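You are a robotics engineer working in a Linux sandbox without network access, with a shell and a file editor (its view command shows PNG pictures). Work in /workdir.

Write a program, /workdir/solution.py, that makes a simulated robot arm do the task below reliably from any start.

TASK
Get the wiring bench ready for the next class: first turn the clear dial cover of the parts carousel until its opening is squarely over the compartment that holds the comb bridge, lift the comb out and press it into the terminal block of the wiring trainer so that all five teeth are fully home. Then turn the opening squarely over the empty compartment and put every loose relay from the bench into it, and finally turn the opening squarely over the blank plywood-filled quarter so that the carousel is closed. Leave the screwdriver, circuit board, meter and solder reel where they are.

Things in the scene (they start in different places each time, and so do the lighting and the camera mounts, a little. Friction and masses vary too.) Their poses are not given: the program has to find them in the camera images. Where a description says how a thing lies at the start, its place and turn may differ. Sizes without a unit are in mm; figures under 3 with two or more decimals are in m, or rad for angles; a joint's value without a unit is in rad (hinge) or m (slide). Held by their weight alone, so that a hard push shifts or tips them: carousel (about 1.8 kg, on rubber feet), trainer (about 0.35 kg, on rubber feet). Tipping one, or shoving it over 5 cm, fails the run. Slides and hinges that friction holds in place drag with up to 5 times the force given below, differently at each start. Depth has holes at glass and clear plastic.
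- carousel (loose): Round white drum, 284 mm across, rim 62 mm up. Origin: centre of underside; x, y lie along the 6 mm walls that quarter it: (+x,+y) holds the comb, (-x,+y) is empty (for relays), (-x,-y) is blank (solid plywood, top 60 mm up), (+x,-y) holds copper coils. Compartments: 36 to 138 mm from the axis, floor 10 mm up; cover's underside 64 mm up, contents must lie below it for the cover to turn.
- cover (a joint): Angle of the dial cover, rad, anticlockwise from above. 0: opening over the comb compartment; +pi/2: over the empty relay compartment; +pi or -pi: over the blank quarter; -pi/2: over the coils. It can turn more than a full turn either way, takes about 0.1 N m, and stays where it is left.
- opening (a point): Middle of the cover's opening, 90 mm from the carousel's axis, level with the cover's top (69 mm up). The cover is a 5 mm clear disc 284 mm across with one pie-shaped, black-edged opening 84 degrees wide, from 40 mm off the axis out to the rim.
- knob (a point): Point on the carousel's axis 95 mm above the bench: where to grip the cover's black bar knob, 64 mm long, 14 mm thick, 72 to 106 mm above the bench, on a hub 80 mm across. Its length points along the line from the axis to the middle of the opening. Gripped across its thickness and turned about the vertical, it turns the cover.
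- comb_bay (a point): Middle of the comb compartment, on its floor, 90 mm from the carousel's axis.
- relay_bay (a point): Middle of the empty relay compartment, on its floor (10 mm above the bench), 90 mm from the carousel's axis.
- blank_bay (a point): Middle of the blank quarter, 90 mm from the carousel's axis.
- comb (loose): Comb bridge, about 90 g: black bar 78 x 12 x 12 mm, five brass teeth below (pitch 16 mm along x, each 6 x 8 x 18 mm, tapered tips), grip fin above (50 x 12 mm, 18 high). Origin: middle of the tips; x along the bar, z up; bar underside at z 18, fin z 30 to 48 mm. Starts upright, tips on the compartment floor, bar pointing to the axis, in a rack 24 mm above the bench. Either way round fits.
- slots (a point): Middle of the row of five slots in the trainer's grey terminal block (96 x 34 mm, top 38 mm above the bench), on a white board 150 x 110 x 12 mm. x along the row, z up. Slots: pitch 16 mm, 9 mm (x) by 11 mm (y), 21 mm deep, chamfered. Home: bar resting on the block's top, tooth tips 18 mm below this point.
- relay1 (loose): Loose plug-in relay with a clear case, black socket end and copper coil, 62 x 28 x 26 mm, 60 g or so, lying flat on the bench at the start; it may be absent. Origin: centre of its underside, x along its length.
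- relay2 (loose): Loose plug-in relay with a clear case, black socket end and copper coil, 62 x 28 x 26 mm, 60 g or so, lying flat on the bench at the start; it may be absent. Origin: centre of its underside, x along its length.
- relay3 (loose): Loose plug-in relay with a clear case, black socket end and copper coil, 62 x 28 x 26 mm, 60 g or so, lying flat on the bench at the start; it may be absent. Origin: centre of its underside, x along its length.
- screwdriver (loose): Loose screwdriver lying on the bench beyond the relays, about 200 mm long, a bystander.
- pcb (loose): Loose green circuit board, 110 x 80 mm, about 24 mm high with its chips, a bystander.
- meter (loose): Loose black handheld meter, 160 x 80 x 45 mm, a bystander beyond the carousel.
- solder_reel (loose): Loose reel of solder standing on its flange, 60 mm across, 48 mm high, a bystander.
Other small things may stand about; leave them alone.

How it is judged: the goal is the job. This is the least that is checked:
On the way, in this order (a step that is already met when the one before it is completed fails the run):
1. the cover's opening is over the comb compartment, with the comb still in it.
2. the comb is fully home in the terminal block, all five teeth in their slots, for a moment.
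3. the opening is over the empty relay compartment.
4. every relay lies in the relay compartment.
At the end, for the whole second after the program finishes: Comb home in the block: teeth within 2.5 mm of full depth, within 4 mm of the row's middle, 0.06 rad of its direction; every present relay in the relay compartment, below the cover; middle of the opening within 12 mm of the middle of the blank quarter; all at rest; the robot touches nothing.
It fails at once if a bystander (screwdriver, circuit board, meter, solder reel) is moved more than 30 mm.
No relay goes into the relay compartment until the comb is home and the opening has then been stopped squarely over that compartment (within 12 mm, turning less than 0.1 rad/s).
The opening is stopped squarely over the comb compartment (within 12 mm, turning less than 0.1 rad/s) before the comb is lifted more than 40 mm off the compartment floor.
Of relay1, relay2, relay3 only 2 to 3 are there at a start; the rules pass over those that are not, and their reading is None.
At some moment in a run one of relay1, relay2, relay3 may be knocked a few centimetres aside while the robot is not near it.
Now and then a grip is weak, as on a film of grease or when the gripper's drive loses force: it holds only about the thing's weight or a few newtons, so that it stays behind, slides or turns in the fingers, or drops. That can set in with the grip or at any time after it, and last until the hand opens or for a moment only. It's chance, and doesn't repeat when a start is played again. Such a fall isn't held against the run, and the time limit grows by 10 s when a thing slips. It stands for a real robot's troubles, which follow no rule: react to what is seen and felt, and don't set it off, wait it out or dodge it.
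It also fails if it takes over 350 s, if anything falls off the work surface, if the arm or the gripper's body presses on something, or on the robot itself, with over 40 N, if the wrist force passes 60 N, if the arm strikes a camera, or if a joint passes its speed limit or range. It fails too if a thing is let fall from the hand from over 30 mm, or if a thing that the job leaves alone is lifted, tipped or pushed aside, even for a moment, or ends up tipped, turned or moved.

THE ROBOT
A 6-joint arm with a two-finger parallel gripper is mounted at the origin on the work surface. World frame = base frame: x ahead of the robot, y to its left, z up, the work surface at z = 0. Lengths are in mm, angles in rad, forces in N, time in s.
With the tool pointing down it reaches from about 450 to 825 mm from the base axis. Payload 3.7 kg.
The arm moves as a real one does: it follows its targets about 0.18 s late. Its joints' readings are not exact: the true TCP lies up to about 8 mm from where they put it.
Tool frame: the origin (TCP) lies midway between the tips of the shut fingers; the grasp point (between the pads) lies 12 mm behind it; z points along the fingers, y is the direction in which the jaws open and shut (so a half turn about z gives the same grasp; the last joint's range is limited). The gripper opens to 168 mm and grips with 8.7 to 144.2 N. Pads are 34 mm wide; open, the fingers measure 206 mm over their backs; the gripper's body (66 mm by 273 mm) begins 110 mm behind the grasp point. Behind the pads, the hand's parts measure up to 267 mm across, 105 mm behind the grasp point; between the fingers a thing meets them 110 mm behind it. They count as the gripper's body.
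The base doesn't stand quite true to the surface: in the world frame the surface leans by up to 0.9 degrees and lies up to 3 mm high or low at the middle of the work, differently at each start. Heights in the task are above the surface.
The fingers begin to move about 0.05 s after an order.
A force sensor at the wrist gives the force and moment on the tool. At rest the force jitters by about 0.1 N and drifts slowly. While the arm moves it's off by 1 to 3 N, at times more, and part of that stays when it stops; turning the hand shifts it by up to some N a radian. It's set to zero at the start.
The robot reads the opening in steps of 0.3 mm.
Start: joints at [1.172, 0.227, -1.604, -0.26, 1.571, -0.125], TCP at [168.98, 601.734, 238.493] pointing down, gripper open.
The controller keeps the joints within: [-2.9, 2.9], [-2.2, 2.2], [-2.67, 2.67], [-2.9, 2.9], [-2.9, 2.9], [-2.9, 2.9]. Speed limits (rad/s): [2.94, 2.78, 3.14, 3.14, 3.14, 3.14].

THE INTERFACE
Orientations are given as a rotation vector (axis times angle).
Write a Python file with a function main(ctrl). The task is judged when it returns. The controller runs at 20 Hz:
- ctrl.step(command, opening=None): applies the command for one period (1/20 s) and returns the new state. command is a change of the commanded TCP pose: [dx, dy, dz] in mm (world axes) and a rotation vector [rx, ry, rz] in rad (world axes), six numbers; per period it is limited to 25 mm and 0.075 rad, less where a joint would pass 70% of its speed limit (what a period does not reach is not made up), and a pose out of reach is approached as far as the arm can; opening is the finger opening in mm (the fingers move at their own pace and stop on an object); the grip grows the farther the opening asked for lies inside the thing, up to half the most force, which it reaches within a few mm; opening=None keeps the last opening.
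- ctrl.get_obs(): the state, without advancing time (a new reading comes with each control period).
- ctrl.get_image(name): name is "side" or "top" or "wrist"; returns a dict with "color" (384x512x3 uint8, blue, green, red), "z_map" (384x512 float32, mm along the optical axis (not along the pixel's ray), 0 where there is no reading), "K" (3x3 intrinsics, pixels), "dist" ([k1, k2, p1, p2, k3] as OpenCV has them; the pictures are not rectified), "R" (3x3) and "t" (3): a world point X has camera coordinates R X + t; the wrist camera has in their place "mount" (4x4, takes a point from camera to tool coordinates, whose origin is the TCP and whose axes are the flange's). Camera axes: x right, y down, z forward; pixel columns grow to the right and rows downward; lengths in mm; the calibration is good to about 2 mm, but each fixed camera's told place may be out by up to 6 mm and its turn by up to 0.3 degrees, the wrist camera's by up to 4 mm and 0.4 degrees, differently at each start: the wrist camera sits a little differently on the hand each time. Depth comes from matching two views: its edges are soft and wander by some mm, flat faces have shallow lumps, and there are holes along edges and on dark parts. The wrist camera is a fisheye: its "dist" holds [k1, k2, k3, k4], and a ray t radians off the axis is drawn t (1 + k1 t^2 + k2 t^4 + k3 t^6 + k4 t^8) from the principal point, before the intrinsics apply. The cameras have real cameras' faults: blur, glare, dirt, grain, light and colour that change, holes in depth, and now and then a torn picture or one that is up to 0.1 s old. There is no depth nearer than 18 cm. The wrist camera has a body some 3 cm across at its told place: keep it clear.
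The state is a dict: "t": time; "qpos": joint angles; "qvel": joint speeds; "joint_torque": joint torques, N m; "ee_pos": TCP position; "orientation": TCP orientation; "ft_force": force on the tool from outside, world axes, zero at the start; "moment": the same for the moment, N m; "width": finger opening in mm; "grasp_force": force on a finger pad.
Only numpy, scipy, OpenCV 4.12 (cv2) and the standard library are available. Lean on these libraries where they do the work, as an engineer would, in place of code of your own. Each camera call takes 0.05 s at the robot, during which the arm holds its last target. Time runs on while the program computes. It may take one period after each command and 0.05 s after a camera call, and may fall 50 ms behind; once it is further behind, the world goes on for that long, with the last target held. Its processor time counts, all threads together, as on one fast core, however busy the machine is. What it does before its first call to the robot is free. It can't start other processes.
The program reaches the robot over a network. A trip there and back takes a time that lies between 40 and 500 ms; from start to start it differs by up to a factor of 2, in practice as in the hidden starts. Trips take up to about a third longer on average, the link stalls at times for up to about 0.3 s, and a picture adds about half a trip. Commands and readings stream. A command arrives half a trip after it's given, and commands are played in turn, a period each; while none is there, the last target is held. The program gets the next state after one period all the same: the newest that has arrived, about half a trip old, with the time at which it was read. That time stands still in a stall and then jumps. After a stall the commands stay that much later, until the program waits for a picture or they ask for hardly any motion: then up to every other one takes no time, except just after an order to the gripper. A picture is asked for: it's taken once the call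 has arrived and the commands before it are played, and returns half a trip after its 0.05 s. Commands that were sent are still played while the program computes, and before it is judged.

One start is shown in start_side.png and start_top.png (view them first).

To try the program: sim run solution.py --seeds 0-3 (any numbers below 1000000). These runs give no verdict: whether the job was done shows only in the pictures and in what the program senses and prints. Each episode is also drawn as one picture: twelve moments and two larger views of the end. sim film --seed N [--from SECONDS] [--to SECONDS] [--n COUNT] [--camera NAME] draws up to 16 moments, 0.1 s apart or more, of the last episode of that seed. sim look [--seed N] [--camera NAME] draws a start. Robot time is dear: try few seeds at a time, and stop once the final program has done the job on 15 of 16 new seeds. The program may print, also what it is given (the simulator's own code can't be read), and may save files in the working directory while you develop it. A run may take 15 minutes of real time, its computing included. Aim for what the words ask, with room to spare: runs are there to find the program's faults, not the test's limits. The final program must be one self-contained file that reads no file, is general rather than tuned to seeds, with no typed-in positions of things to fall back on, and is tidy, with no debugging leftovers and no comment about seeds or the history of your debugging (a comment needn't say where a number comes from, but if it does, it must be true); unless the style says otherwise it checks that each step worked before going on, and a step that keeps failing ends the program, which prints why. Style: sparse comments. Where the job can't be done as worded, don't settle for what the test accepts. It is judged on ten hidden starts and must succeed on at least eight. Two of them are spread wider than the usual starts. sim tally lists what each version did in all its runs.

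View /workdir/start_side.png

View /workdir/start_top.png

```bash
cd /workdir; ls -la; sim --help; sim run --help; sim look --help; sim film --help; nproc; python3 -c "import cv2,scipy,numpy;print(cv2.__version__,scipy.__version__,numpy.__version__)"; pip list 2>/dev/null
```

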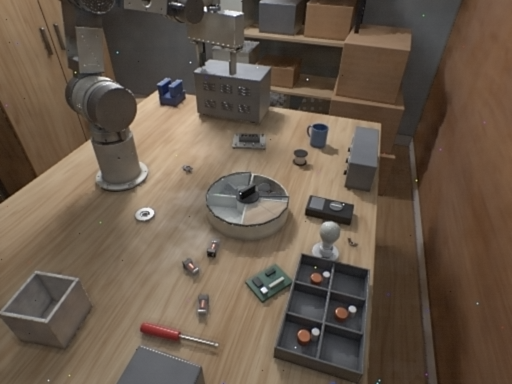

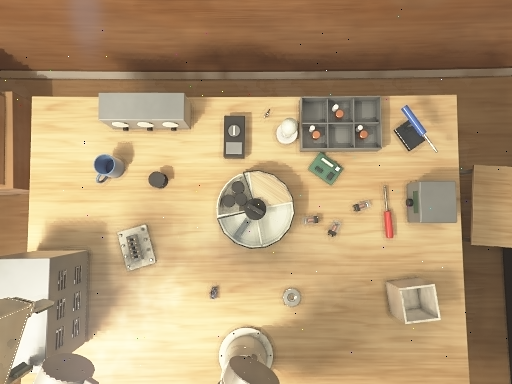

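```text
total 456
drwxr-xr-x  3 agent agent   4096 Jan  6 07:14 .
drwxr-xr-x 23 root  root    4096 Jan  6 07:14 ..
drwxr-xr-x  2 agent agent   4096 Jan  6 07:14 pics
-rw-r--r--  1 agent agent 239716 Jan  1  1970 start_side.png
-rw-r--r--  1 agent agent 211712 Jan  1  1970 start_top.png
usage: sim [-h] {run,look,film,tally} ...

positional arguments:
  {run,look,film,tally}

options:
  -h, --help            show this help message and exit
usage: sim run [-h] [--seeds SEEDS] [--film] program

positional arguments:
  program

options:
  -h, --help     show this help message and exit
  --seeds SEEDS
  --film
usage: sim look [-h] [--seed SEED] [--camera CAMERA]

options:
  -h, --help       show this help message and exit
  --seed SEED
  --camera CAMERA
usage: sim film [-h] [--seed SEED] [--from START] [--to STOP] [--n N]
                [--camera CAMERA]

options:
  -h, --help       show this help message and exit
  --seed SEED
  --from START
  --to STOP
  --n N
  --camera CAMERA
4
4.12.0 1.16.1 2.3.5
```

```bash
cd /workdir; for s in 1 2 3; do for c in top side wrist; do sim look --seed $s --camera $c; done; done; ls pics; sim tally
```

```text
picture: /workdir/pics/look_1.png
picture: /workdir/pics/look_2.png
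picture: /workdir/pics/look_3.png
picture: /workdir/pics/look_4.png
picture: /workdir/pics/look_5.png
picture: /workdir/pics/look_6.png
picture: /workdir/pics/look_7.png
picture: /workdir/pics/look_8.png
picture: /workdir/pics/look_9.png
look_1.png
look_2.png
look_3.png
look_4.png
look_5.png
look_6.png
look_7.png
look_8.png
look_9.png
no runs yet
```

```bash
cd /workdir; python3 -c "
import cv2,numpy as np
I=[cv2.imread(f'pics/look_{i}.png') for i in range(1,10)]
print([i.shape for i in I])
cv2.imwrite('m.png',np.vstack([np.hstack(I[i*3:i*3+3]) for i in range(3)]))"
```

View /workdir/m.png

```text
[(384, 512, 3), (384, 512, 3), (384, 512, 3), (384, 512, 3), (384, 512, 3), (384, 512, 3), (384, 512, 3), (384, 512, 3), (384, 512, 3)]
```

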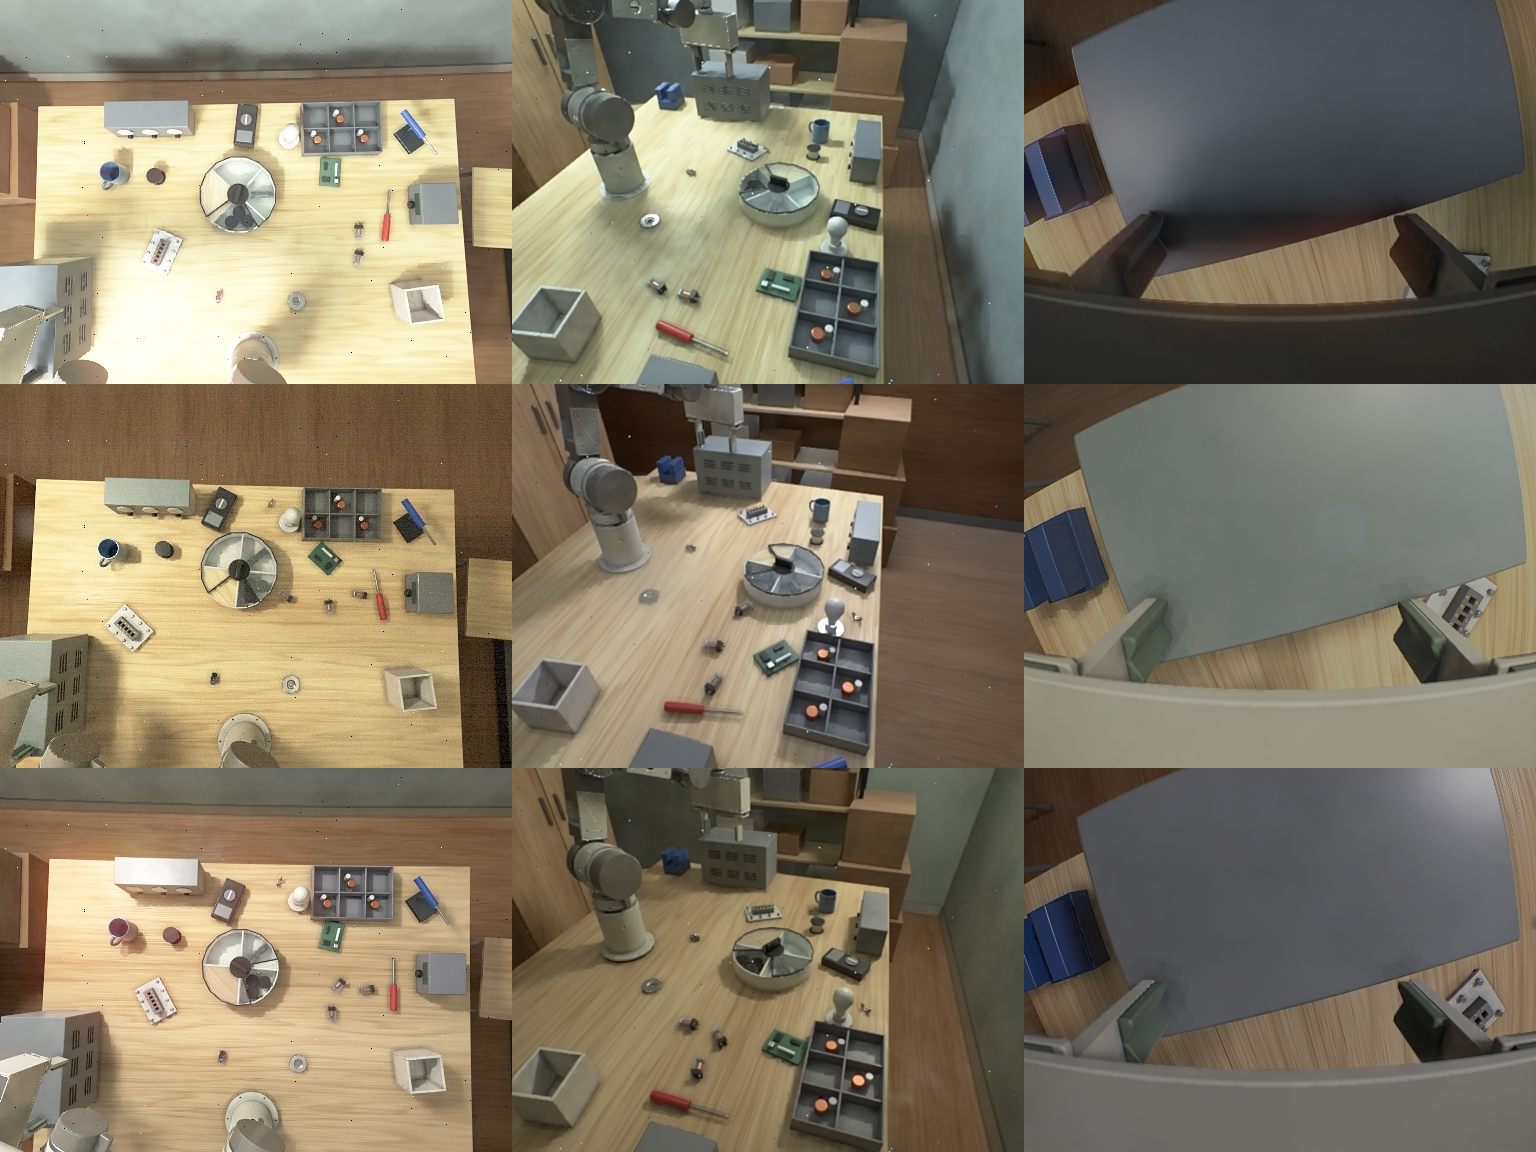

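```bash
cd /workdir; mkdir -p d; cat > p0.py <<'E'
import numpy as np, pickle, time, os
from scipy.spatial.transform import Rotation as Ro
def main(ctrl):
    np.set_printoptions(precision=4,suppress=True)
    o=ctrl.get_obs(); print(o)
    D={}
    for n in ('top','side','wrist'):
        im=ctrl.get_image(n); D[n]=im
        print(n,{k:v for k,v in im.items() if k not in('color','z_map')}, ctrl.get_obs()['t'])
    D['obs']=o
    L=[]
    for i in range(40):
        o=ctrl.step([0,0,8 if i<10 else 0,0,0,0]); L.append(o); print(o['t'],o['ee_pos'],o['ft_force'])
    pickle.dump(D,open('d/first.pkl','wb'))
E
sim run p0.py --seeds 1; ls d
```

```text
seed 1: ran (4.92 s)
  peaks (forces smoothed over 0.04 s; joint_speed as a share of its limit): {'wrist_N': 2.38, 'joint_speed': 0.15}
  printed:
    {'t': 0.0, 'qpos': array([ 1.1719,  0.2266, -1.605 , -0.2595,  1.5708, -0.1251]), 'qvel': array([-0.0005,  0.    , -0.0007,  0.0006,  0.0019,  0.0012]), 'joint_torque': array([ -0.5703, -49.4833,  33.7736,  -8.8393,  -0.0593,   0.0066]), 'ee_pos': array([168.7949, 601.3216, 237.9561]), 'orientation': array([ 2.5033,  1.8971, -0.0017]), 'ft_force': array([0., 0., 0.]), 'moment': array([0.0045, 0.003 , 0.0017]), 'grasp_force': 0.0, 'width': 167.929}
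    top {'K': array([[319.6 ,   0.  , 256.78],
           [  0.  , 319.6 , 198.7 ],
           [  0.  ,   0.  ,   1.  ]]), 'dist': array([0.0338, 0.    , 0.    , 0.    , 0.    ]), 'R': array([[-0.0202, -0.9998, -0.0011],
           [-0.9978,  0.0202, -0.0633],
           [ 0.0633, -0.0001, -0.998 ]]), 't': array([ -10.2468,  590.781 , 1208.4362])} 0.3333
    side {'K': array([[340.576,   0.   , 255.5  ],
           [  0.   , 340.576, 191.5  ],
           [  0.   ,   0.   ,   1.   ]]), 'dist': array([-0.05,  0.06,  0.  ,  0.  ,  0.  ]), 'R': array([[ 0.9681,  0.2481, -0.0347],
           [ 0.1297, -0.6151, -0.7777],
           [-0.2143,  0.7484, -0.6277]]), 't': array([-562.9094,  -27.3614, 1339.5689])} 0.7417
    wrist {'K': array([[335.44,   0.  , 255.5 ],
           [  0.  , 335.2 , 191.5 ],
           [  0.  ,   0.  ,   1.  ]]), 'dist': array([-0.012,  0.   ,  0.   ,  0.   ]), 'mount': array([[  -0.0003,   -0.9603,   -0.2791,   95.4399],
           [   1.    ,   -0.0003,   -0.0001,   -0.9035],
           [  -0.    ,   -0.2791,    0.9603, -220.4773],
           [   0.    ,    0.    ,    0.    ,    1.    ]])} 1.3167
    1.3667 [168.7946 601.3222 237.9691] [-0.1472 -0.0572  0.0919]
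    1.4333 [168.796  601.324  237.9708] [ 0.2029  0.0776 -0.0784]
    1.4667 [168.7973 601.3226 237.9713] [0.0766 0.0955 0.0726]
    1.4833 [168.796  601.3232 237.9699] [ 0.112 -0.097  0.016]
    1.5333 [168.7956 601.3219 237.9694] [-0.0957 -0.0003  0.1326]
    1.6333 [168.7951 601.3221 237.9687] [0.0021 0.2256 0.0763]
    1.6833 [168.773  601.2667 237.9844] [ 0.0434  0.2835 -0.4865]
    1.7333 [168.5666 600.783  238.697 ] [-0.0534  0.1644 -1.7767]
    1.7667 [168.4889 600.5921 240.1572] [-0.4004  0.1009 -2.0801]
    1.8167 [168.4895 600.5927 244.1249] [-0.1641  0.5127 -1.8786]
    1.8667 [168.6209 600.9013 250.1243] [-0.1735  0.4531  0.2918]
    1.9333 [168.844  601.4415 259.9846] [ 1.1066  0.6742 -0.6637]
    1.975 [168.9736 601.7458 266.5055] [0.1557 0.7561 0.347 ]
    2.025 [169.0511 601.9246 274.2014] [ 0.1055  0.289  -0.3158]
    2.0833 [169.0528 601.9348 283.0853] [ 0.7083  0.8976 -0.4035]
    2.1333 [169.0514 601.9301 290.8044] [-0.8797  1.1573 -0.4477]
    2.1583 [169.0543 601.9382 294.7132] [ 0.4714  0.722  -0.8757]
    2.2083 [169.0859 602.0156 302.5899] [0.8864 0.8821 0.036 ]
    2.2583 [169.2769 602.4644 309.7807] [1.0521 1.1163 2.0886]
    2.3167 [169.4357 602.8379 315.3332] [0.4651 0.7226 2.7282]
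    2.3583 [169.3625 602.6657 317.1268] [0.2416 0.3501 1.8415]
    2.3917 [169.2276 602.345  317.6293] [0.3381 0.5966 0.7312]
    2.4417 [169.0087 601.8222 317.7741] [-0.1226  0.5134 -0.0959]
    2.5333 [168.8362 601.4181 317.957 ] [-0.0785  0.6169 -0.2321]
    2.575 [168.8397 601.4201 318.1407] [ 0.0049  0.5536 -0.17  ]
    2.625 [168.8601 601.4738 318.3146] [-0.0643  0.6185 -0.1795]
    2.6583 [168.8757 601.5109 318.3806] [-0.0165  0.3961 -0.1207]
    2.7083 [168.8957 601.5513 318.4096] [-0.0191  0.406  -0.0815]
    2.7583 [168.9044 601.582  318.3938] [-0.1144  0.4228 -0.181 ]
    2.8083 [168.915  601.6054 318.3699] [-0.027   0.5615 -0.2107]
    2.8833 [168.9296 601.6412 318.3673] [-0.2537  0.6115 -0.2381]
    2.9333 [168.9384 601.6621 318.3855] [-0.2264  0.4721 -0.1724]
    2.9833 [168.9471 601.6807 318.4105] [-0.2381  0.5851 -0.2949]
    3.0333 [168.9509 601.697  318.4357] [ 0.0524  0.7291 -0.1886]
    3.0833 [168.9571 601.7056 318.4541] [ 0.0296  0.421  -0.2175]
    3.1333 [168.96   601.7139 318.4673] [-0.3128  0.536   0.0108]
    3.1417 [168.962  601.7143 318.4681] [-0.0866  0.5267 -0.2869]
    3.1833 [168.9612 601.7172 318.4709] [-0.0881  0.721  -0.2126]
    3.2333 [168.9648 601.7223 318.4783] [ 0.0257  0.5791 -0.2889]
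    3.2583 [168.9655 601.7239 318.4802] [ 0.0278  0.5519 -0.1765]
seed 1 drawn, picture: /workdir/pics/film_1_1.png
1 run
first.pkl
```

```bash
cd /workdir; cat > v0.py <<'E'
import pickle,cv2,numpy as np
D=pickle.load(open('d/first.pkl','rb'))
out=[]
for n in('top','side'):
    im=D[n]; u,v=np.meshgrid(np.arange(512.),np.arange(384.))
    r=cv2.undistortPoints(np.stack([u,v],-1).reshape(-1,1,2),im['K'],im['dist']).reshape(384,512,2)
    P=np.dstack([r,np.ones((384,512))])*im['z_map'][...,None]
    W=(P-im['t'])@im['R']
    print(-im['R'].T@im['t'])
    h=cv2.applyColorMap(np.clip((W[...,2]+15)/110*255,0,255).astype(np.uint8),cv2.COLORMAP_TURBO); h[im['z_map']==0]=0
    out.append(np.hstack([im['color'],h]))
    if n=='top':
        for p in[(238,194),(163,250),(358,229),(358,257),(40,280),(297,300),(219,295),(415,302),(387,225),(290,133),(113,175)]: print(p,W[p[1],p[0]])
cv2.imwrite('m.png',cv2.resize(np.vstack(out),None,fx=1.8,fy=1.8,interpolation=cv2.INTER_CUBIC))
E
python3 v0.py
```

View /workdir/m.png

```text
[ 512.755841    -22.00406633 1243.39954444]
(238, 194) [603.63417431  44.91640362  98.98843061]
(163, 250) [404.42660954 332.1366123   35.04484248]
(358, 229) [ 512.755841    -22.00406633 1243.39954444]
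(358, 257) [ 512.755841    -22.00406633 1243.39954444]
(40, 280) [340.73687314 646.68109801 234.76316519]
(297, 300) [ 201.97786502 -167.58462617   -1.12342983]
(219, 295) [231.35460619 126.80657939  20.04059978]
(415, 302) [ 191.53286096 -606.64326775   10.22671263]
(387, 225) [ 480.69373494 -510.35942148   28.75573064]
(290, 133) [ 813.01795575 -143.95645247  131.2732645 ]
(113, 175) [694.45718228 532.60816915   6.17698343]
[ 835.53996866 -879.72189161  800.01430987]
```

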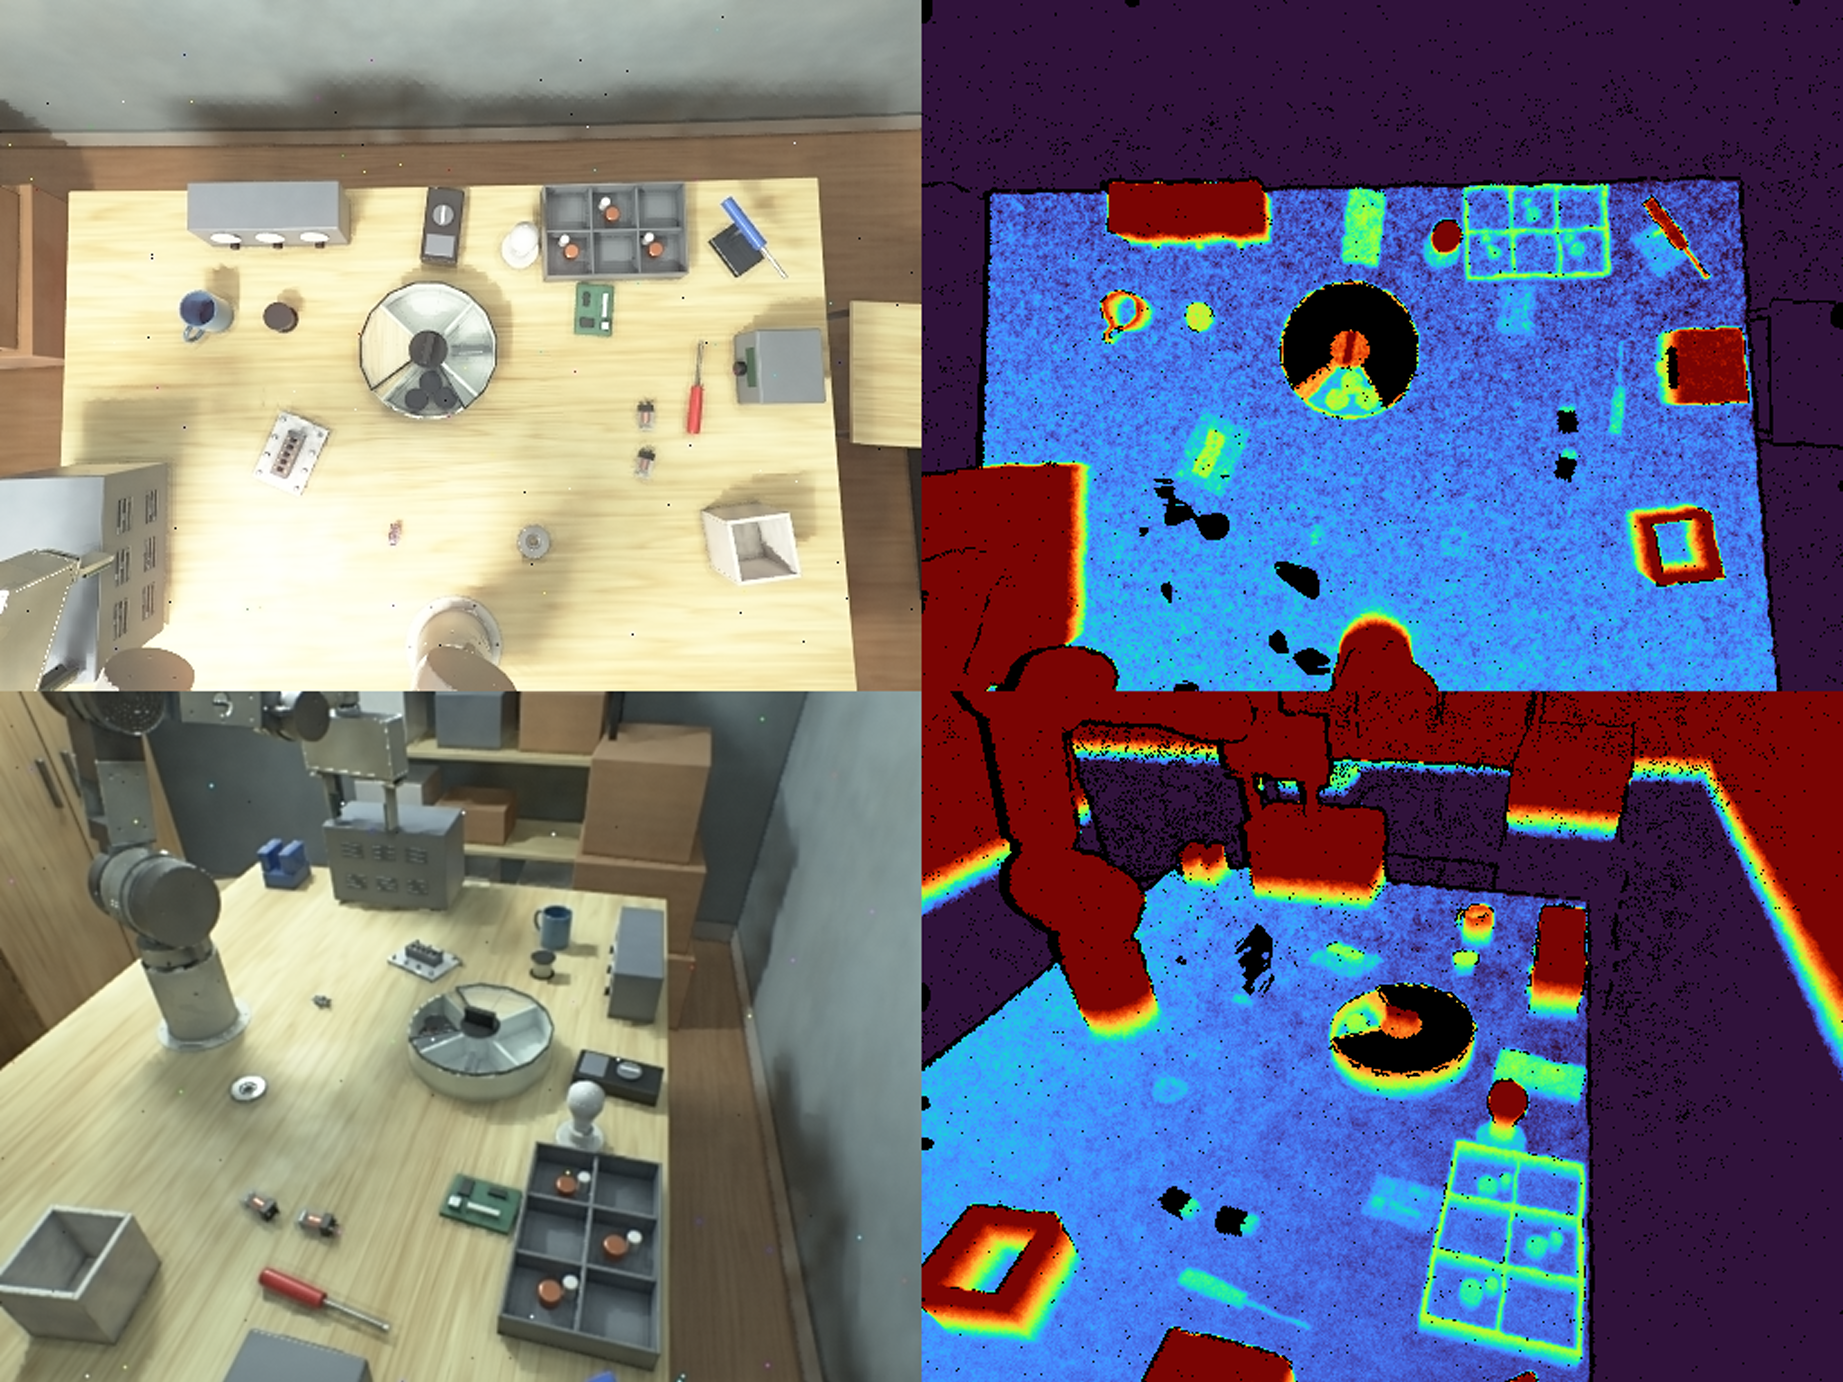

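```bash
cd /workdir; cat > p1.py <<'E'
import numpy as np, pickle, time, os
def main(ctrl):
    D={n:[ctrl.get_image(n) for _ in range(2 if n=='top' else 1)] for n in ('top','side')}
    f='d/s_%d.pkl'%(int(D['top'][0]['color'].sum()))
    pickle.dump(D,open(f,'wb')); print('FILE',f,ctrl.get_obs()['t'])
E
time sim run p1.py --seeds 0-13 > o.txt; python3 - <<'E'
import re,os
t=open('o.txt').read()
for s,f,tt in re.findall(r'seed (\d+): ran.*?FILE (\S+) (\S+)',t,re.S): os.rename(f,f'd/start{s}.pkl'); print(s,tt)
import pickle,cv2,numpy as np
I=[pickle.load(open(f'd/start{s}.pkl','rb'))['top'][0]['color'][70:340,40:470] for s in range(12)]
cv2.imwrite('m.png',np.vstack([np.hstack(I[i*4:i*4+4]) for i in range(3)]))
E
```

View /workdir/m.png

```text
0 1.275
1 1.3167
2 1.2
3 1.3
4 1.4167
5 1.6417
6 0.925
7 1.05
8 1.0167
9 1.0417
10 0.9083
11 0.95
12 1.7417
13 1.6583

real	0m47.464s
user	0m0.049s
sys	0m0.016s
```

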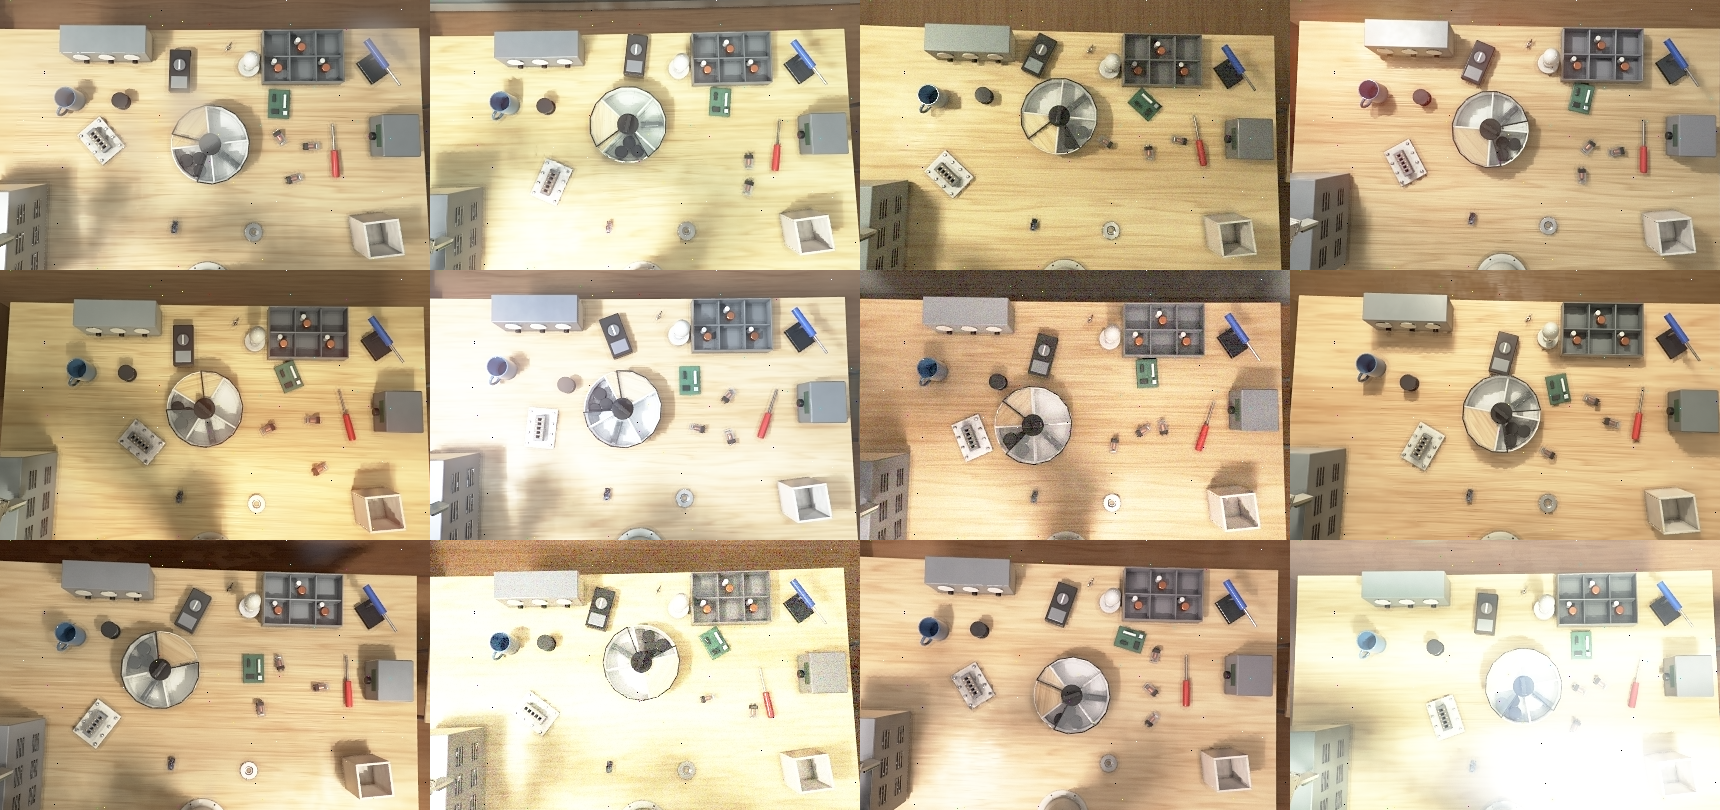

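```bash
cd /workdir; cat > v1.py <<'E'
import pickle,cv2,numpy as np
def hm(im):
    u,v=np.meshgrid(np.arange(512.),np.arange(384.))
    r=cv2.undistortPoints(np.stack([u,v],-1).reshape(-1,1,2),im['K'],im['dist']).reshape(384,512,2)
    P=np.dstack([r,np.ones((384,512))])*im['z_map'][...,None]
    W=(P-im['t'])@im['R']
    h=cv2.applyColorMap(np.clip((W[...,2]+15)/110*255,0,255).astype(np.uint8),cv2.COLORMAP_TURBO); h[im['z_map']==0]=0
    return h
I=[hm(pickle.load(open(f'd/start{s}.pkl','rb'))['top'][0])[70:340,40:470] for s in range(12)]
J=[hm(pickle.load(open(f'd/start{s}.pkl','rb'))['side'][0])[90:360,40:470] for s in (5,9,11,2)]
cv2.imwrite('m.png',np.vstack([np.hstack(I[i*4:i*4+4]) for i in range(3)]+[np.hstack(J)]))
E
python3 v1.py
```

View /workdir/m.png

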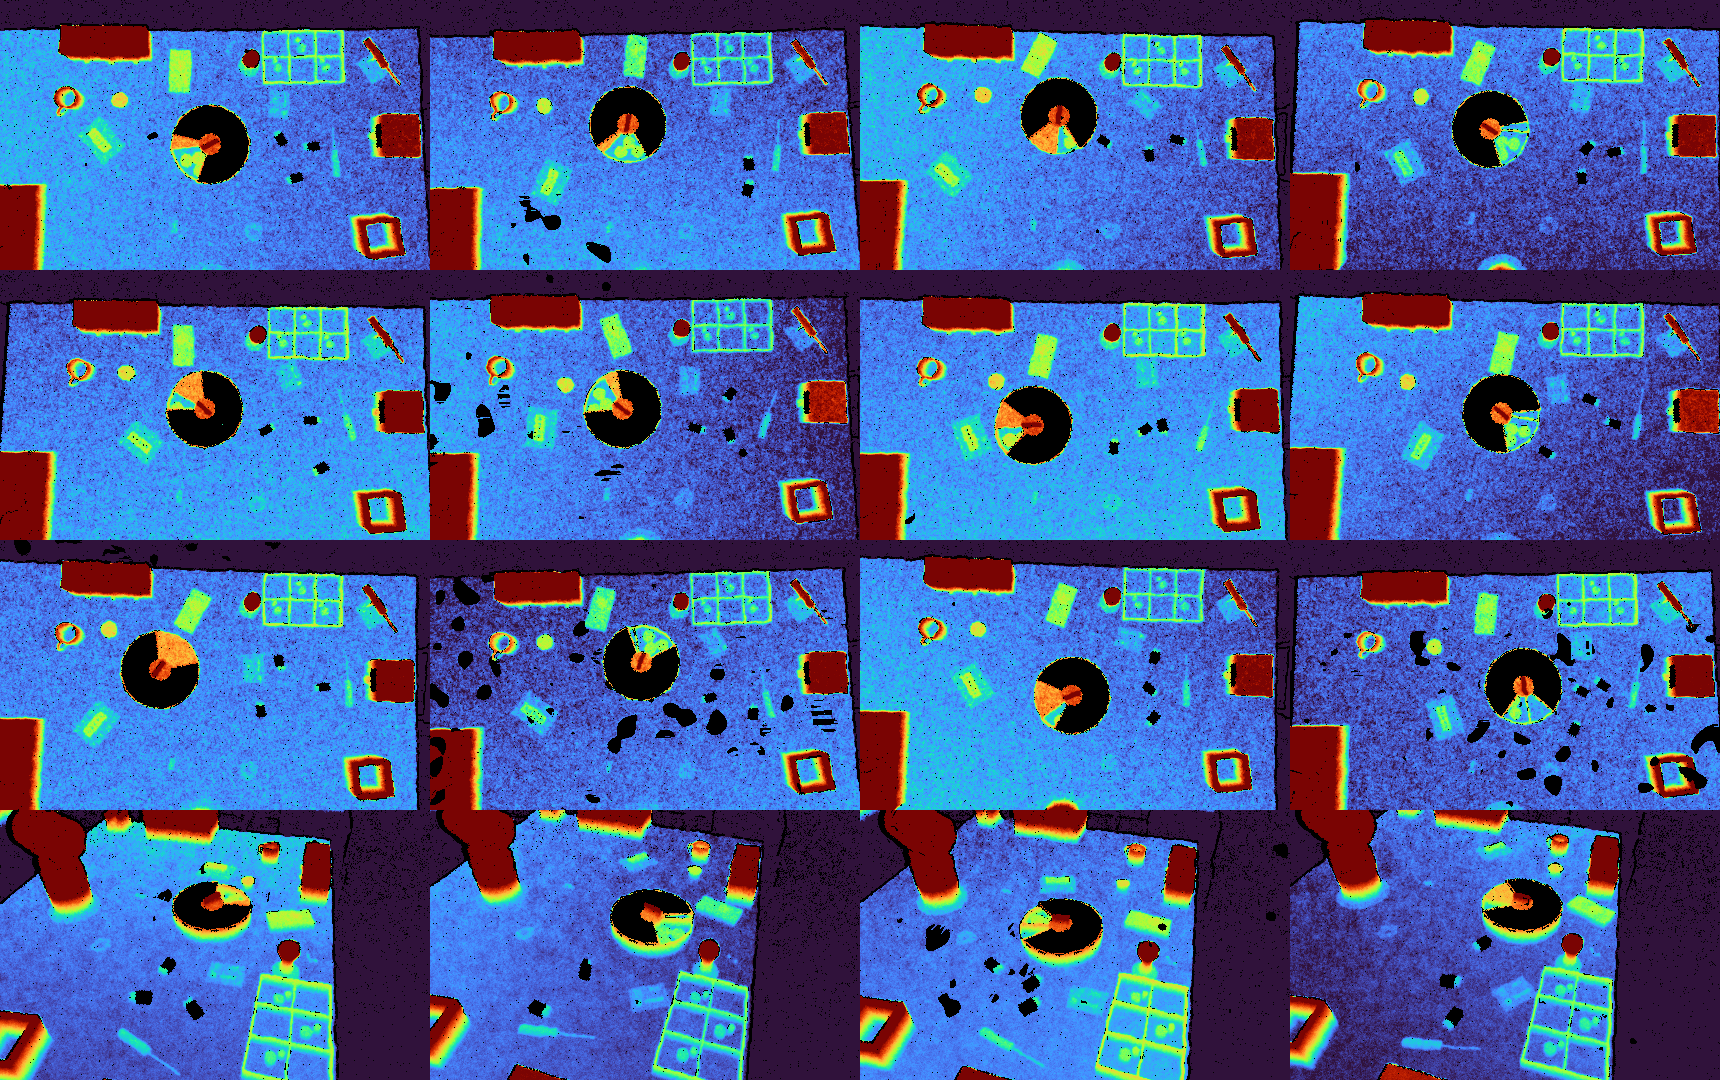

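```bash
cd /workdir; mkdir -p src; cat > src/a_base.py <<'E'
"""Wiring bench: fit the comb bridge, stow the relays, close the carousel. Units: mm, rad, N, s."""
import cv2
import numpy as np
from scipy import ndimage, optimize
from scipy.spatial.transform import Rotation

cv2.setNumThreads(1)
PI = np.pi
UP = np.array([0.0, 0.0, 1.0])


class Failure(Exception):
    pass


def wrap(a, period=2 * PI):
    return (a + period / 2) % period - period / 2


def unit(a):
    return np.array([np.cos(a), np.sin(a)])


def rot2(a):
    return np.array([[np.cos(a), -np.sin(a)], [np.sin(a), np.cos(a)]])


def down(yaw):
    """Tool pointing down with its x axis (the camera's side) towards yaw."""
    return Rotation.from_euler("xz", [PI, yaw])


def in_box(x, y, length, width):
    return (np.abs(x) <= length / 2) & (np.abs(y) <= width / 2)


# ---------------------------------------------------------------- cameras

class View:
    """One picture with the pose of its camera in the world."""
    _rays = {}

    def __init__(self, name, image, tool=None, mount=None):
        self.name, self.color, self.depth = name, image["color"], image["z_map"]
        self.K, self.dist = np.asarray(image["K"], float), np.asarray(image["dist"], float)
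        self.tool = tool
        if name == "wrist":
            self.place(image["mount"] if mount is None else mount)
        else:
            self.R = np.asarray(image["R"]).T
            self.eye = -self.R @ image["t"]

    def place(self, mount):
        pose = self.tool @ mount
        self.R, self.eye = pose[:3, :3], pose[:3, 3]

    def rays(self, pixels):
        undistort = cv2.fisheye.undistortPoints if self.name == "wrist" else cv2.undistortPoints
        flat = undistort(np.asarray(pixels, float).reshape(-1, 1, 2), self.K, self.dist)[:, 0]
        return np.c_[flat, np.ones(len(flat))]

    def all_rays(self):
        key = (self.name, self.K.tobytes())
        if key not in self._rays:
            grid = np.dstack(np.meshgrid(np.arange(512), np.arange(384)))
            self._rays[key] = self.rays(grid).reshape(384, 512, 3).astype(np.float32)
        return self._rays[key]

    def cloud(self):
        """World point of each pixel; NaN where there is no depth."""
        depth = np.where(self.depth > 0, self.depth, np.nan)
        return (self.all_rays() * depth[..., None]) @ self.R.T + self.eye

    def project(self, points):
        c = (points - self.eye) @ self.R
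        xy = c[..., :2] / np.maximum(c[..., 2:], 1.0)
        r = np.maximum(np.hypot(xy[..., 0], xy[..., 1]), 1e-9)
        k = self.dist
        if self.name == "wrist":
            t = np.arctan(r)
            s = t * t
            scale = t / r * (1 + s * (k[0] + s * (k[1] + s * (k[2] + s * k[3]))))
        else:
            s = r * r
            scale = 1 + s * (k[0] + s * (k[1] + s * k[4]))
        return xy * scale[..., None] * [self.K[0, 0], self.K[1, 1]] + self.K[:2, 2]

    def sample(self, picture, points):
        """Values of a picture at a 2-D array of world points; NaN outside it."""
        uv = self.project(points).astype(np.float32)
        return cv2.remap(picture.astype(np.float32), uv, None, cv2.INTER_LINEAR,
                         borderMode=cv2.BORDER_CONSTANT, borderValue=(np.nan,) * 4)

    def grey(self):
        return self.color.astype(np.float32).mean(2)


class Bench:
    """The work surface as a plane z = a x + b y + c."""

    def __init__(self, coef):
        self.coef = np.asarray(coef, float)

    @classmethod
    def fit(cls, points, start=(0, 0, 0), bands=(20, 10, 6, 5)):
        p = points.reshape(-1, 3)
        p = p[np.isfinite(p[:, 2])]
        A, coef = np.c_[p[:, :2], np.ones(len(p))], np.asarray(start, float)
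        for band in bands:
            near = np.abs(A @ coef - p[:, 2]) < band
            if near.sum() < 200:
                raise Failure("the bench is not visible")
            coef = np.linalg.lstsq(A[near], p[near, 2], rcond=None)[0]
        return cls(coef)

    def z(self, xy):
        return np.asarray(xy)[..., :2] @ self.coef[:2] + self.coef[2]

    def height(self, points):
        return points[..., 2] - self.z(points)

    def at(self, xy, height):
        """World point standing `height` above the bench point xy, along the bench's normal."""
        xy = np.asarray(xy, float)
        h = np.broadcast_to(height, xy.shape[:-1])[..., None]
        return np.concatenate([xy - h * self.coef[:2], self.z(xy)[..., None] + h], -1)

    def foot(self, points):
        return points[..., :2] + self.height(points)[..., None] * self.coef[:2]

    def tilt(self):
        return Rotation.from_rotvec([self.coef[1], -self.coef[0], 0])


class Grid:
    """Square raster on the bench; columns run along x, rows along y."""

    def __init__(self, centre, half, step):
        self.step = step
        self.n = 2 * int(half / step) + 1
        self.corner = np.asarray(centre, float) - self.n // 2 * step
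        axis = np.arange(self.n) * step
        self.xy = np.dstack(np.meshgrid(axis, axis)) + self.corner

    def heights(self, view, bench):
        """Mean height of the depth points in each cell; NaN where there are none."""
        p = view.cloud().reshape(-1, 3)
        p = p[np.isfinite(p[:, 2])]
        ij = np.round((bench.foot(p) - self.corner) / self.step).astype(int)
        inside = ((ij >= 0) & (ij < self.n)).all(1)
        cell = ij[inside, 1] * self.n + ij[inside, 0]
        count = np.bincount(cell, minlength=self.n ** 2)
        total = np.bincount(cell, bench.height(p[inside]), self.n ** 2)
        return np.where(count > 0, total / np.maximum(count, 1), np.nan).reshape(self.n, self.n)


def match(layers, step, half, angles, template):
    """Best summed correlation over turns. template(x, y) gives one kernel per layer."""
    axis = np.arange(-int(half / step), int(half / step) + 1) * step
    xy = np.dstack(np.meshgrid(axis, axis))
    layers = [np.asarray(layer, np.float32) for layer in layers]
    best = np.full(layers[0].shape, -np.inf, np.float32)
    turn = np.zeros_like(best)
    for a in angles:
        local = xy @ rot2(a)
        kernels = template(local[..., 0], local[..., 1])
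        score = sum(cv2.filter2D(layer, -1, np.asarray(k, np.float32), borderType=cv2.BORDER_CONSTANT)
                    for layer, k in zip(layers, kernels))
        turn[score > best] = a
        best = np.maximum(best, score)
    return best, turn


def mean_kernel(mask):
    return mask / max(mask.sum(), 1)


def peak(score):
    return np.unravel_index(np.argmax(score), score.shape)


# ---------------------------------------------------------------- coarse search, fixed cameras

def work_grid(step):
    grid = Grid((450, 0), 800, step)
    reach = np.linalg.norm(grid.xy, axis=-1)
    return grid, (reach > 330) & (reach < 900) & (grid.xy[..., 0] > 0)


def spot_carousel(top, bench):
    grid, reachable = work_grid(4)
    at_cover = bench.at(grid.xy, 69)
    hole = np.nan_to_num(top.sample(top.depth == 0, at_cover))
    height = top.sample(bench.height(top.cloud()), at_cover)

    def template(x, y):
        r = np.hypot(x, y)
        return (mean_kernel((r > 46) & (r < 134)) - 0.5 * mean_kernel((r > 148) & (r < 165)),
                0.5 * mean_kernel(r < 34))

    score, _ = match([hole, (height > 60) & (height < 120)], 4, 168, [0], template)
    at = peak(score * reachable)
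    if score[at] < 0.8:
        raise Failure("the carousel is not visible")
    return grid.xy[at]


def spot_trainer(top, bench):
    grid, reachable = work_grid(5)
    h = grid.heights(top, bench)

    def template(x, y):
        return (mean_kernel(in_box(x, y, 88, 26)),
                mean_kernel(in_box(x, y, 144, 104) & ~in_box(x, y, 110, 48)),
                mean_kernel(in_box(x, y, 190, 150) & ~in_box(x, y, 162, 122)))

    layers = [np.where(np.isnan(h), 0.4, np.exp(-((h - level) / spread) ** 2))
              for level, spread in ((35, 12), (13, 8), (0, 8))]
    score, turn = match(layers, 5, 125, np.arange(0, PI, PI / 24), template)
    at = peak(score * reachable)
    if score[at] < 1.8:
        raise Failure("the trainer is not visible")
    return grid.xy[at], float(turn[at])


def spot_relays(top, side, bench):
    """Places where both fixed cameras see a small, dark patch without depth, best first."""
    grid, reachable = work_grid(4)
    points = bench.at(grid.xy, 15)

    def template(x, y):
        r = np.hypot(x, y)
        return [mean_kernel(r < 13) - mean_kernel((r > 38) & (r < 50))]

    scores = []
    for view in (top, side):
        clear = (view.depth == 0) & (view.color.min(2) < 235)
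        scores.append(match([np.nan_to_num(view.sample(clear, points))], 4, 52, [0], template)[0])
    score = (scores[0] + scores[1]) * reachable
    peaks = (score == ndimage.maximum_filter(score, 11)) & (score > 0.45)
    found = []
    for value, xy in sorted(zip(score[peaks], grid.xy[peaks]), key=lambda f: -f[0]):
        if all(np.linalg.norm(xy - other) > 25 for _, other in found):
            found.append((float(value), xy))
    return found
E
cat > t1.py <<'E'
exec(open('src/a_base.py').read())
import pickle,time
np.set_printoptions(precision=3,suppress=True)
for s in range(14):
    D=pickle.load(open(f'd/start{s}.pkl','rb'))
    t0=time.time()
    top=View('top',D['top'][0]); side=View('side',D['side'][0])
    b=Bench.fit(top.cloud()[::3,::3])
    c=spot_carousel(top,b); t=spot_trainer(top,b); r=spot_relays(top,side,b)
    print(s,b.coef,c,t,[(round(v,2),*map(int,x)) for v,x in r],round(time.time()-t0,2))
E
python3 t1.py
```

```text
0 [-0.001  0.009  3.732] [538. -12.] (array([555., 400.]), 0.7853981852531433) [(2.0, 554, -276), (1.97, 406, -328), (1.94, 526, -396), (0.86, 402, -4), (0.85, 410, -40), (0.84, 642, 68), (0.81, 418, 788), (0.79, 578, -60), (0.78, 582, -644), (0.77, 570, 200), (0.74, 538, -644), (0.73, 474, 0), (0.72, 570, 48), (0.69, 602, 104), (0.67, 2, 744), (0.61, 506, -76), (0.58, 378, 84), (0.54, 606, -120), (0.46, 178, -584)] 4.5
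1 [-0.013  0.004  7.968] [610.  48.] (array([400., 345.]), 2.7488934993743896) [(1.98, 450, -412), (1.97, 358, -404), (1.06, 730, 108), (1.01, 570, 176), (0.95, 578, 116), (0.94, 446, -40), (0.9, 410, 780), (0.84, 526, -12), (0.82, 678, 8), (0.81, 254, 324), (0.77, 546, -632), (0.74, 10, 404), (0.72, 630, -24), (0.71, 18, 584), (0.65, 662, 76), (0.64, 298, 428), (0.63, 2, 700), (0.62, 646, 568), (0.62, 534, 228), (0.6, 558, -24), (0.54, 14, 668), (0.5, 482, 760)] 3.74
2 [ 0.006  0.01  -0.146] [642.  32.] (array([415., 445.]), 0.7853981852531433) [(1.99, 562, -424), (1.99, 554, -140), (1.98, 502, -316), (1.09, 2, 716), (0.89, 598, 160), (0.86, 758, 108), (0.85, 414, 780), (0.83, 570, -36), (0.81, 538, -644), (0.75, 590, -644), (0.63, 674, -24), (0.6, 554, 216), (0.59, 530, 12), (0.58, 642, 628), (0.54, 706, 400), (0.46, 682, 80)] 4.57
3 [  0.015   0.001 -11.459] [570.  52.] (array([430., 380.]), 0.5235987901687622) [(1.99, 502, -316), (1.99, 394, -300), (1.99, 494, -412), (1.15, 602, 0), (0.99, 658, -480), (0.91, 2, 720), (0.84, 442, 104), (0.82, 422, 776), (0.8, 686, 96), (0.78, 590, -652), (0.78, 542, -648), (0.77, 514, 172), (0.73, 414, 564), (0.72, 446, 32), (0.72, 590, 184), (0.63, 622, -64), (0.55, 18, -628), (0.53, 606, 96), (0.53, 658, 556), (0.49, 26, 632), (0.48, 514, 52)] 4.13
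4 [-0.01  -0.003 10.061] [554.  28.] (array([430., 275.]), 0.9162978529930115) [(1.99, 342, -416), (1.98, 478, -200), (1.97, 518, -372), (0.89, 406, 780), (0.85, 426, 24), (0.83, 510, 160), (0.79, 582, -640), (0.78, 666, 28), (0.74, 530, -640), (0.66, 514, 236), (0.65, 670, 92), (0.64, 2, 716), (0.62, 574, -28), (0.57, 26, 636), (0.5, 506, 44), (0.49, 814, -312), (0.45, 642, 624)] 4.24
5 [ 0.     0.013 -1.346] [542.  56.] (array([480., 370.]), 3.010693073272705) [(1.95, 442, -352), (1.94, 470, -212), (1.83, 598, -356), (1.45, 558, 0), (1.06, 462, -4), (1.03, 462, 148), (0.99, 486, 72), (0.95, 374, -392), (0.88, 654, 128), (0.84, 414, 84), (0.77, 674, 64), (0.76, 574, -644), (0.75, 534, -640), (0.72, 410, 36), (0.7, 2, 724), (0.65, 498, 252), (0.58, 66, -604), (0.56, 526, 172), (0.51, 562, 96), (0.5, 422, 220), (0.45, 402, 792)] 3.18
6 [-0.01  -0.002 11.432] [498. 120.] (array([445., 360.]), 0.39269909262657166) [(1.98, 414, -180), (1.91, 486, -292), (1.89, 502, -368), (0.92, 602, 204), (0.85, 418, 788), (0.84, 362, 128), (0.78, 590, -644), (0.77, 138, 576), (0.75, 402, 192), (0.71, 434, 160), (0.68, 510, 72), (0.66, 542, 160), (0.6, 650, 616), (0.57, 574, 292), (0.56, 366, 272)] 3.2
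7 [ 0.011  0.011 -7.94 ] [534.   8.] (array([405., 305.]), 2.6179938316345215) [(1.97, 506, -420), (1.97, 602, -316), (1.97, 398, -156), (1.03, 554, -44), (0.89, 442, 96), (0.84, 638, 92), (0.81, 534, -648), (0.78, 546, 136), (0.77, 590, -648), (0.73, 2, 740), (0.72, 410, 792), (0.68, 574, -116), (0.64, 402, -4), (0.6, 634, 636), (0.53, 646, 584), (0.49, 458, 12), (0.48, 566, 52), (0.47, 538, 224), (0.45, 454, 212)] 3.16
8 [-0.005 -0.001  6.34 ] [578. 164.] (array([375., 405.]), 2.4870941638946533) [(2.0, 530, -460), (1.99, 434, -216), (1.98, 622, -284), (1.13, 578, 100), (1.09, 678, 268), (0.86, 446, 160), (0.83, 582, -644), (0.77, 566, 300), (0.76, 538, -644), (0.73, 498, 272), (0.73, 426, 760), (0.63, 626, 276), (0.61, 706, 208), (0.58, 646, 592), (0.56, 590, 44), (0.56, 530, 180), (0.54, 2, 684), (0.53, 510, 88), (0.46, 630, 196)] 3.53
9 [-0.009 -0.006  2.122] [622.  -8.] (array([440., 405.]), 0.9162978529930115) [(1.98, 410, -428), (1.85, 478, -264), (1.02, 638, 564), (1.01, 578, -308), (1.0, 642, 108), (0.99, 490, -4), (0.99, 542, 88), (0.97, 630, -56), (0.95, 358, -280), (0.95, 354, -84), (0.95, 650, 252), (0.92, 518, -68), (0.91, 690, 108), (0.8, 586, -640), (0.77, 542, -644), (0.76, 2, 720), (0.76, 278, -452), (0.74, 678, 36), (0.7, 606, -140), (0.67, 350, -464), (0.67, 670, 164), (0.66, 434, 788), (0.66, 286, -348), (0.66, 438, -552), (0.64, 382, -668), (0.62, 310, 116), (0.61, 382, -712), (0.56, 666, -124), (0.56, 750, 56), (0.52, 390, 700), (0.5, 414, -664), (0.47, 418, -712), (0.47, 442, -660), (0.46, 762, 204), (0.46, 506, 176)] 3.43
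10 [-0.011  0.009  9.244] [470. -24.] (array([495., 360.]), 0.5235987901687622) [(1.99, 618, -336), (1.99, 502, -316), (1.99, 386, -336), (0.85, 574, 48), (0.82, 550, 80), (0.82, 342, -48), (0.8, 566, -644), (0.8, 334, 0), (0.73, 406, -8), (0.7, 506, 36), (0.66, 478, -76), (0.65, 506, 160), (0.63, 634, 624), (0.51, 318, 92), (0.45, 434, 788), (0.45, 502, -148)] 3.64
11 [ 0.003 -0.006 -3.506] [522. -76.] (array([405., 230.]), 0.39269909262657166) [(1.4, 526, -380), (1.29, 510, -296), (1.14, 386, 80), (1.12, 366, -264), (1.0, 350, -780), (1.0, 442, -628), (1.0, 486, -140), (0.98, 862, 76), (0.94, 438, -556), (0.9, 330, -456), (0.9, 450, 32), (0.9, 726, 344), (0.87, 406, 788), (0.84, 342, 284), (0.83, 538, -644), (0.66, 430, -384), (0.65, 282, -372), (0.62, 466, -264), (0.61, 22, 620), (0.61, 2, 712), (0.56, 570, -132), (0.55, 614, 48), (0.53, 642, 4), (0.51, 502, 236), (0.48, 430, -124), (0.45, 434, -276)] 3.67
12 [ 0.012 -0.004 -6.672] [534. -12.] (array([440., 305.]), 0.2617993950843811) [(1.99, 570, -288), (1.96, 438, -420), (1.08, 550, -68), (0.84, 562, 108), (0.83, 406, -40), (0.81, 574, -640), (0.81, 534, -640), (0.79, 410, -508), (0.76, 506, 112), (0.72, 386, 788), (0.7, 418, 788), (0.69, 446, 68), (0.66, 638, 68), (0.62, 2, 712), (0.59, 630, 584), (0.59, 590, -128), (0.53, 574, 28), (0.5, 178, -548)] 4.03
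13 [-0.005  0.004  4.001] [518.  72.] (array([505., 390.]), 0.7853981852531433) [(1.91, 438, -172), (1.91, 534, -380), (0.9, 502, 12), (0.81, 434, 788), (0.81, 618, 152), (0.79, 538, -644), (0.79, 590, -640), (0.7, 422, 172), (0.66, 514, 212), (0.61, 6, 676), (0.59, 366, 212), (0.58, 442, 24), (0.53, 486, -52), (0.53, 650, 564), (0.52, 534, 132), (0.49, 514, 448), (0.48, 638, 612), (0.47, 178, -588)] 3.2
```

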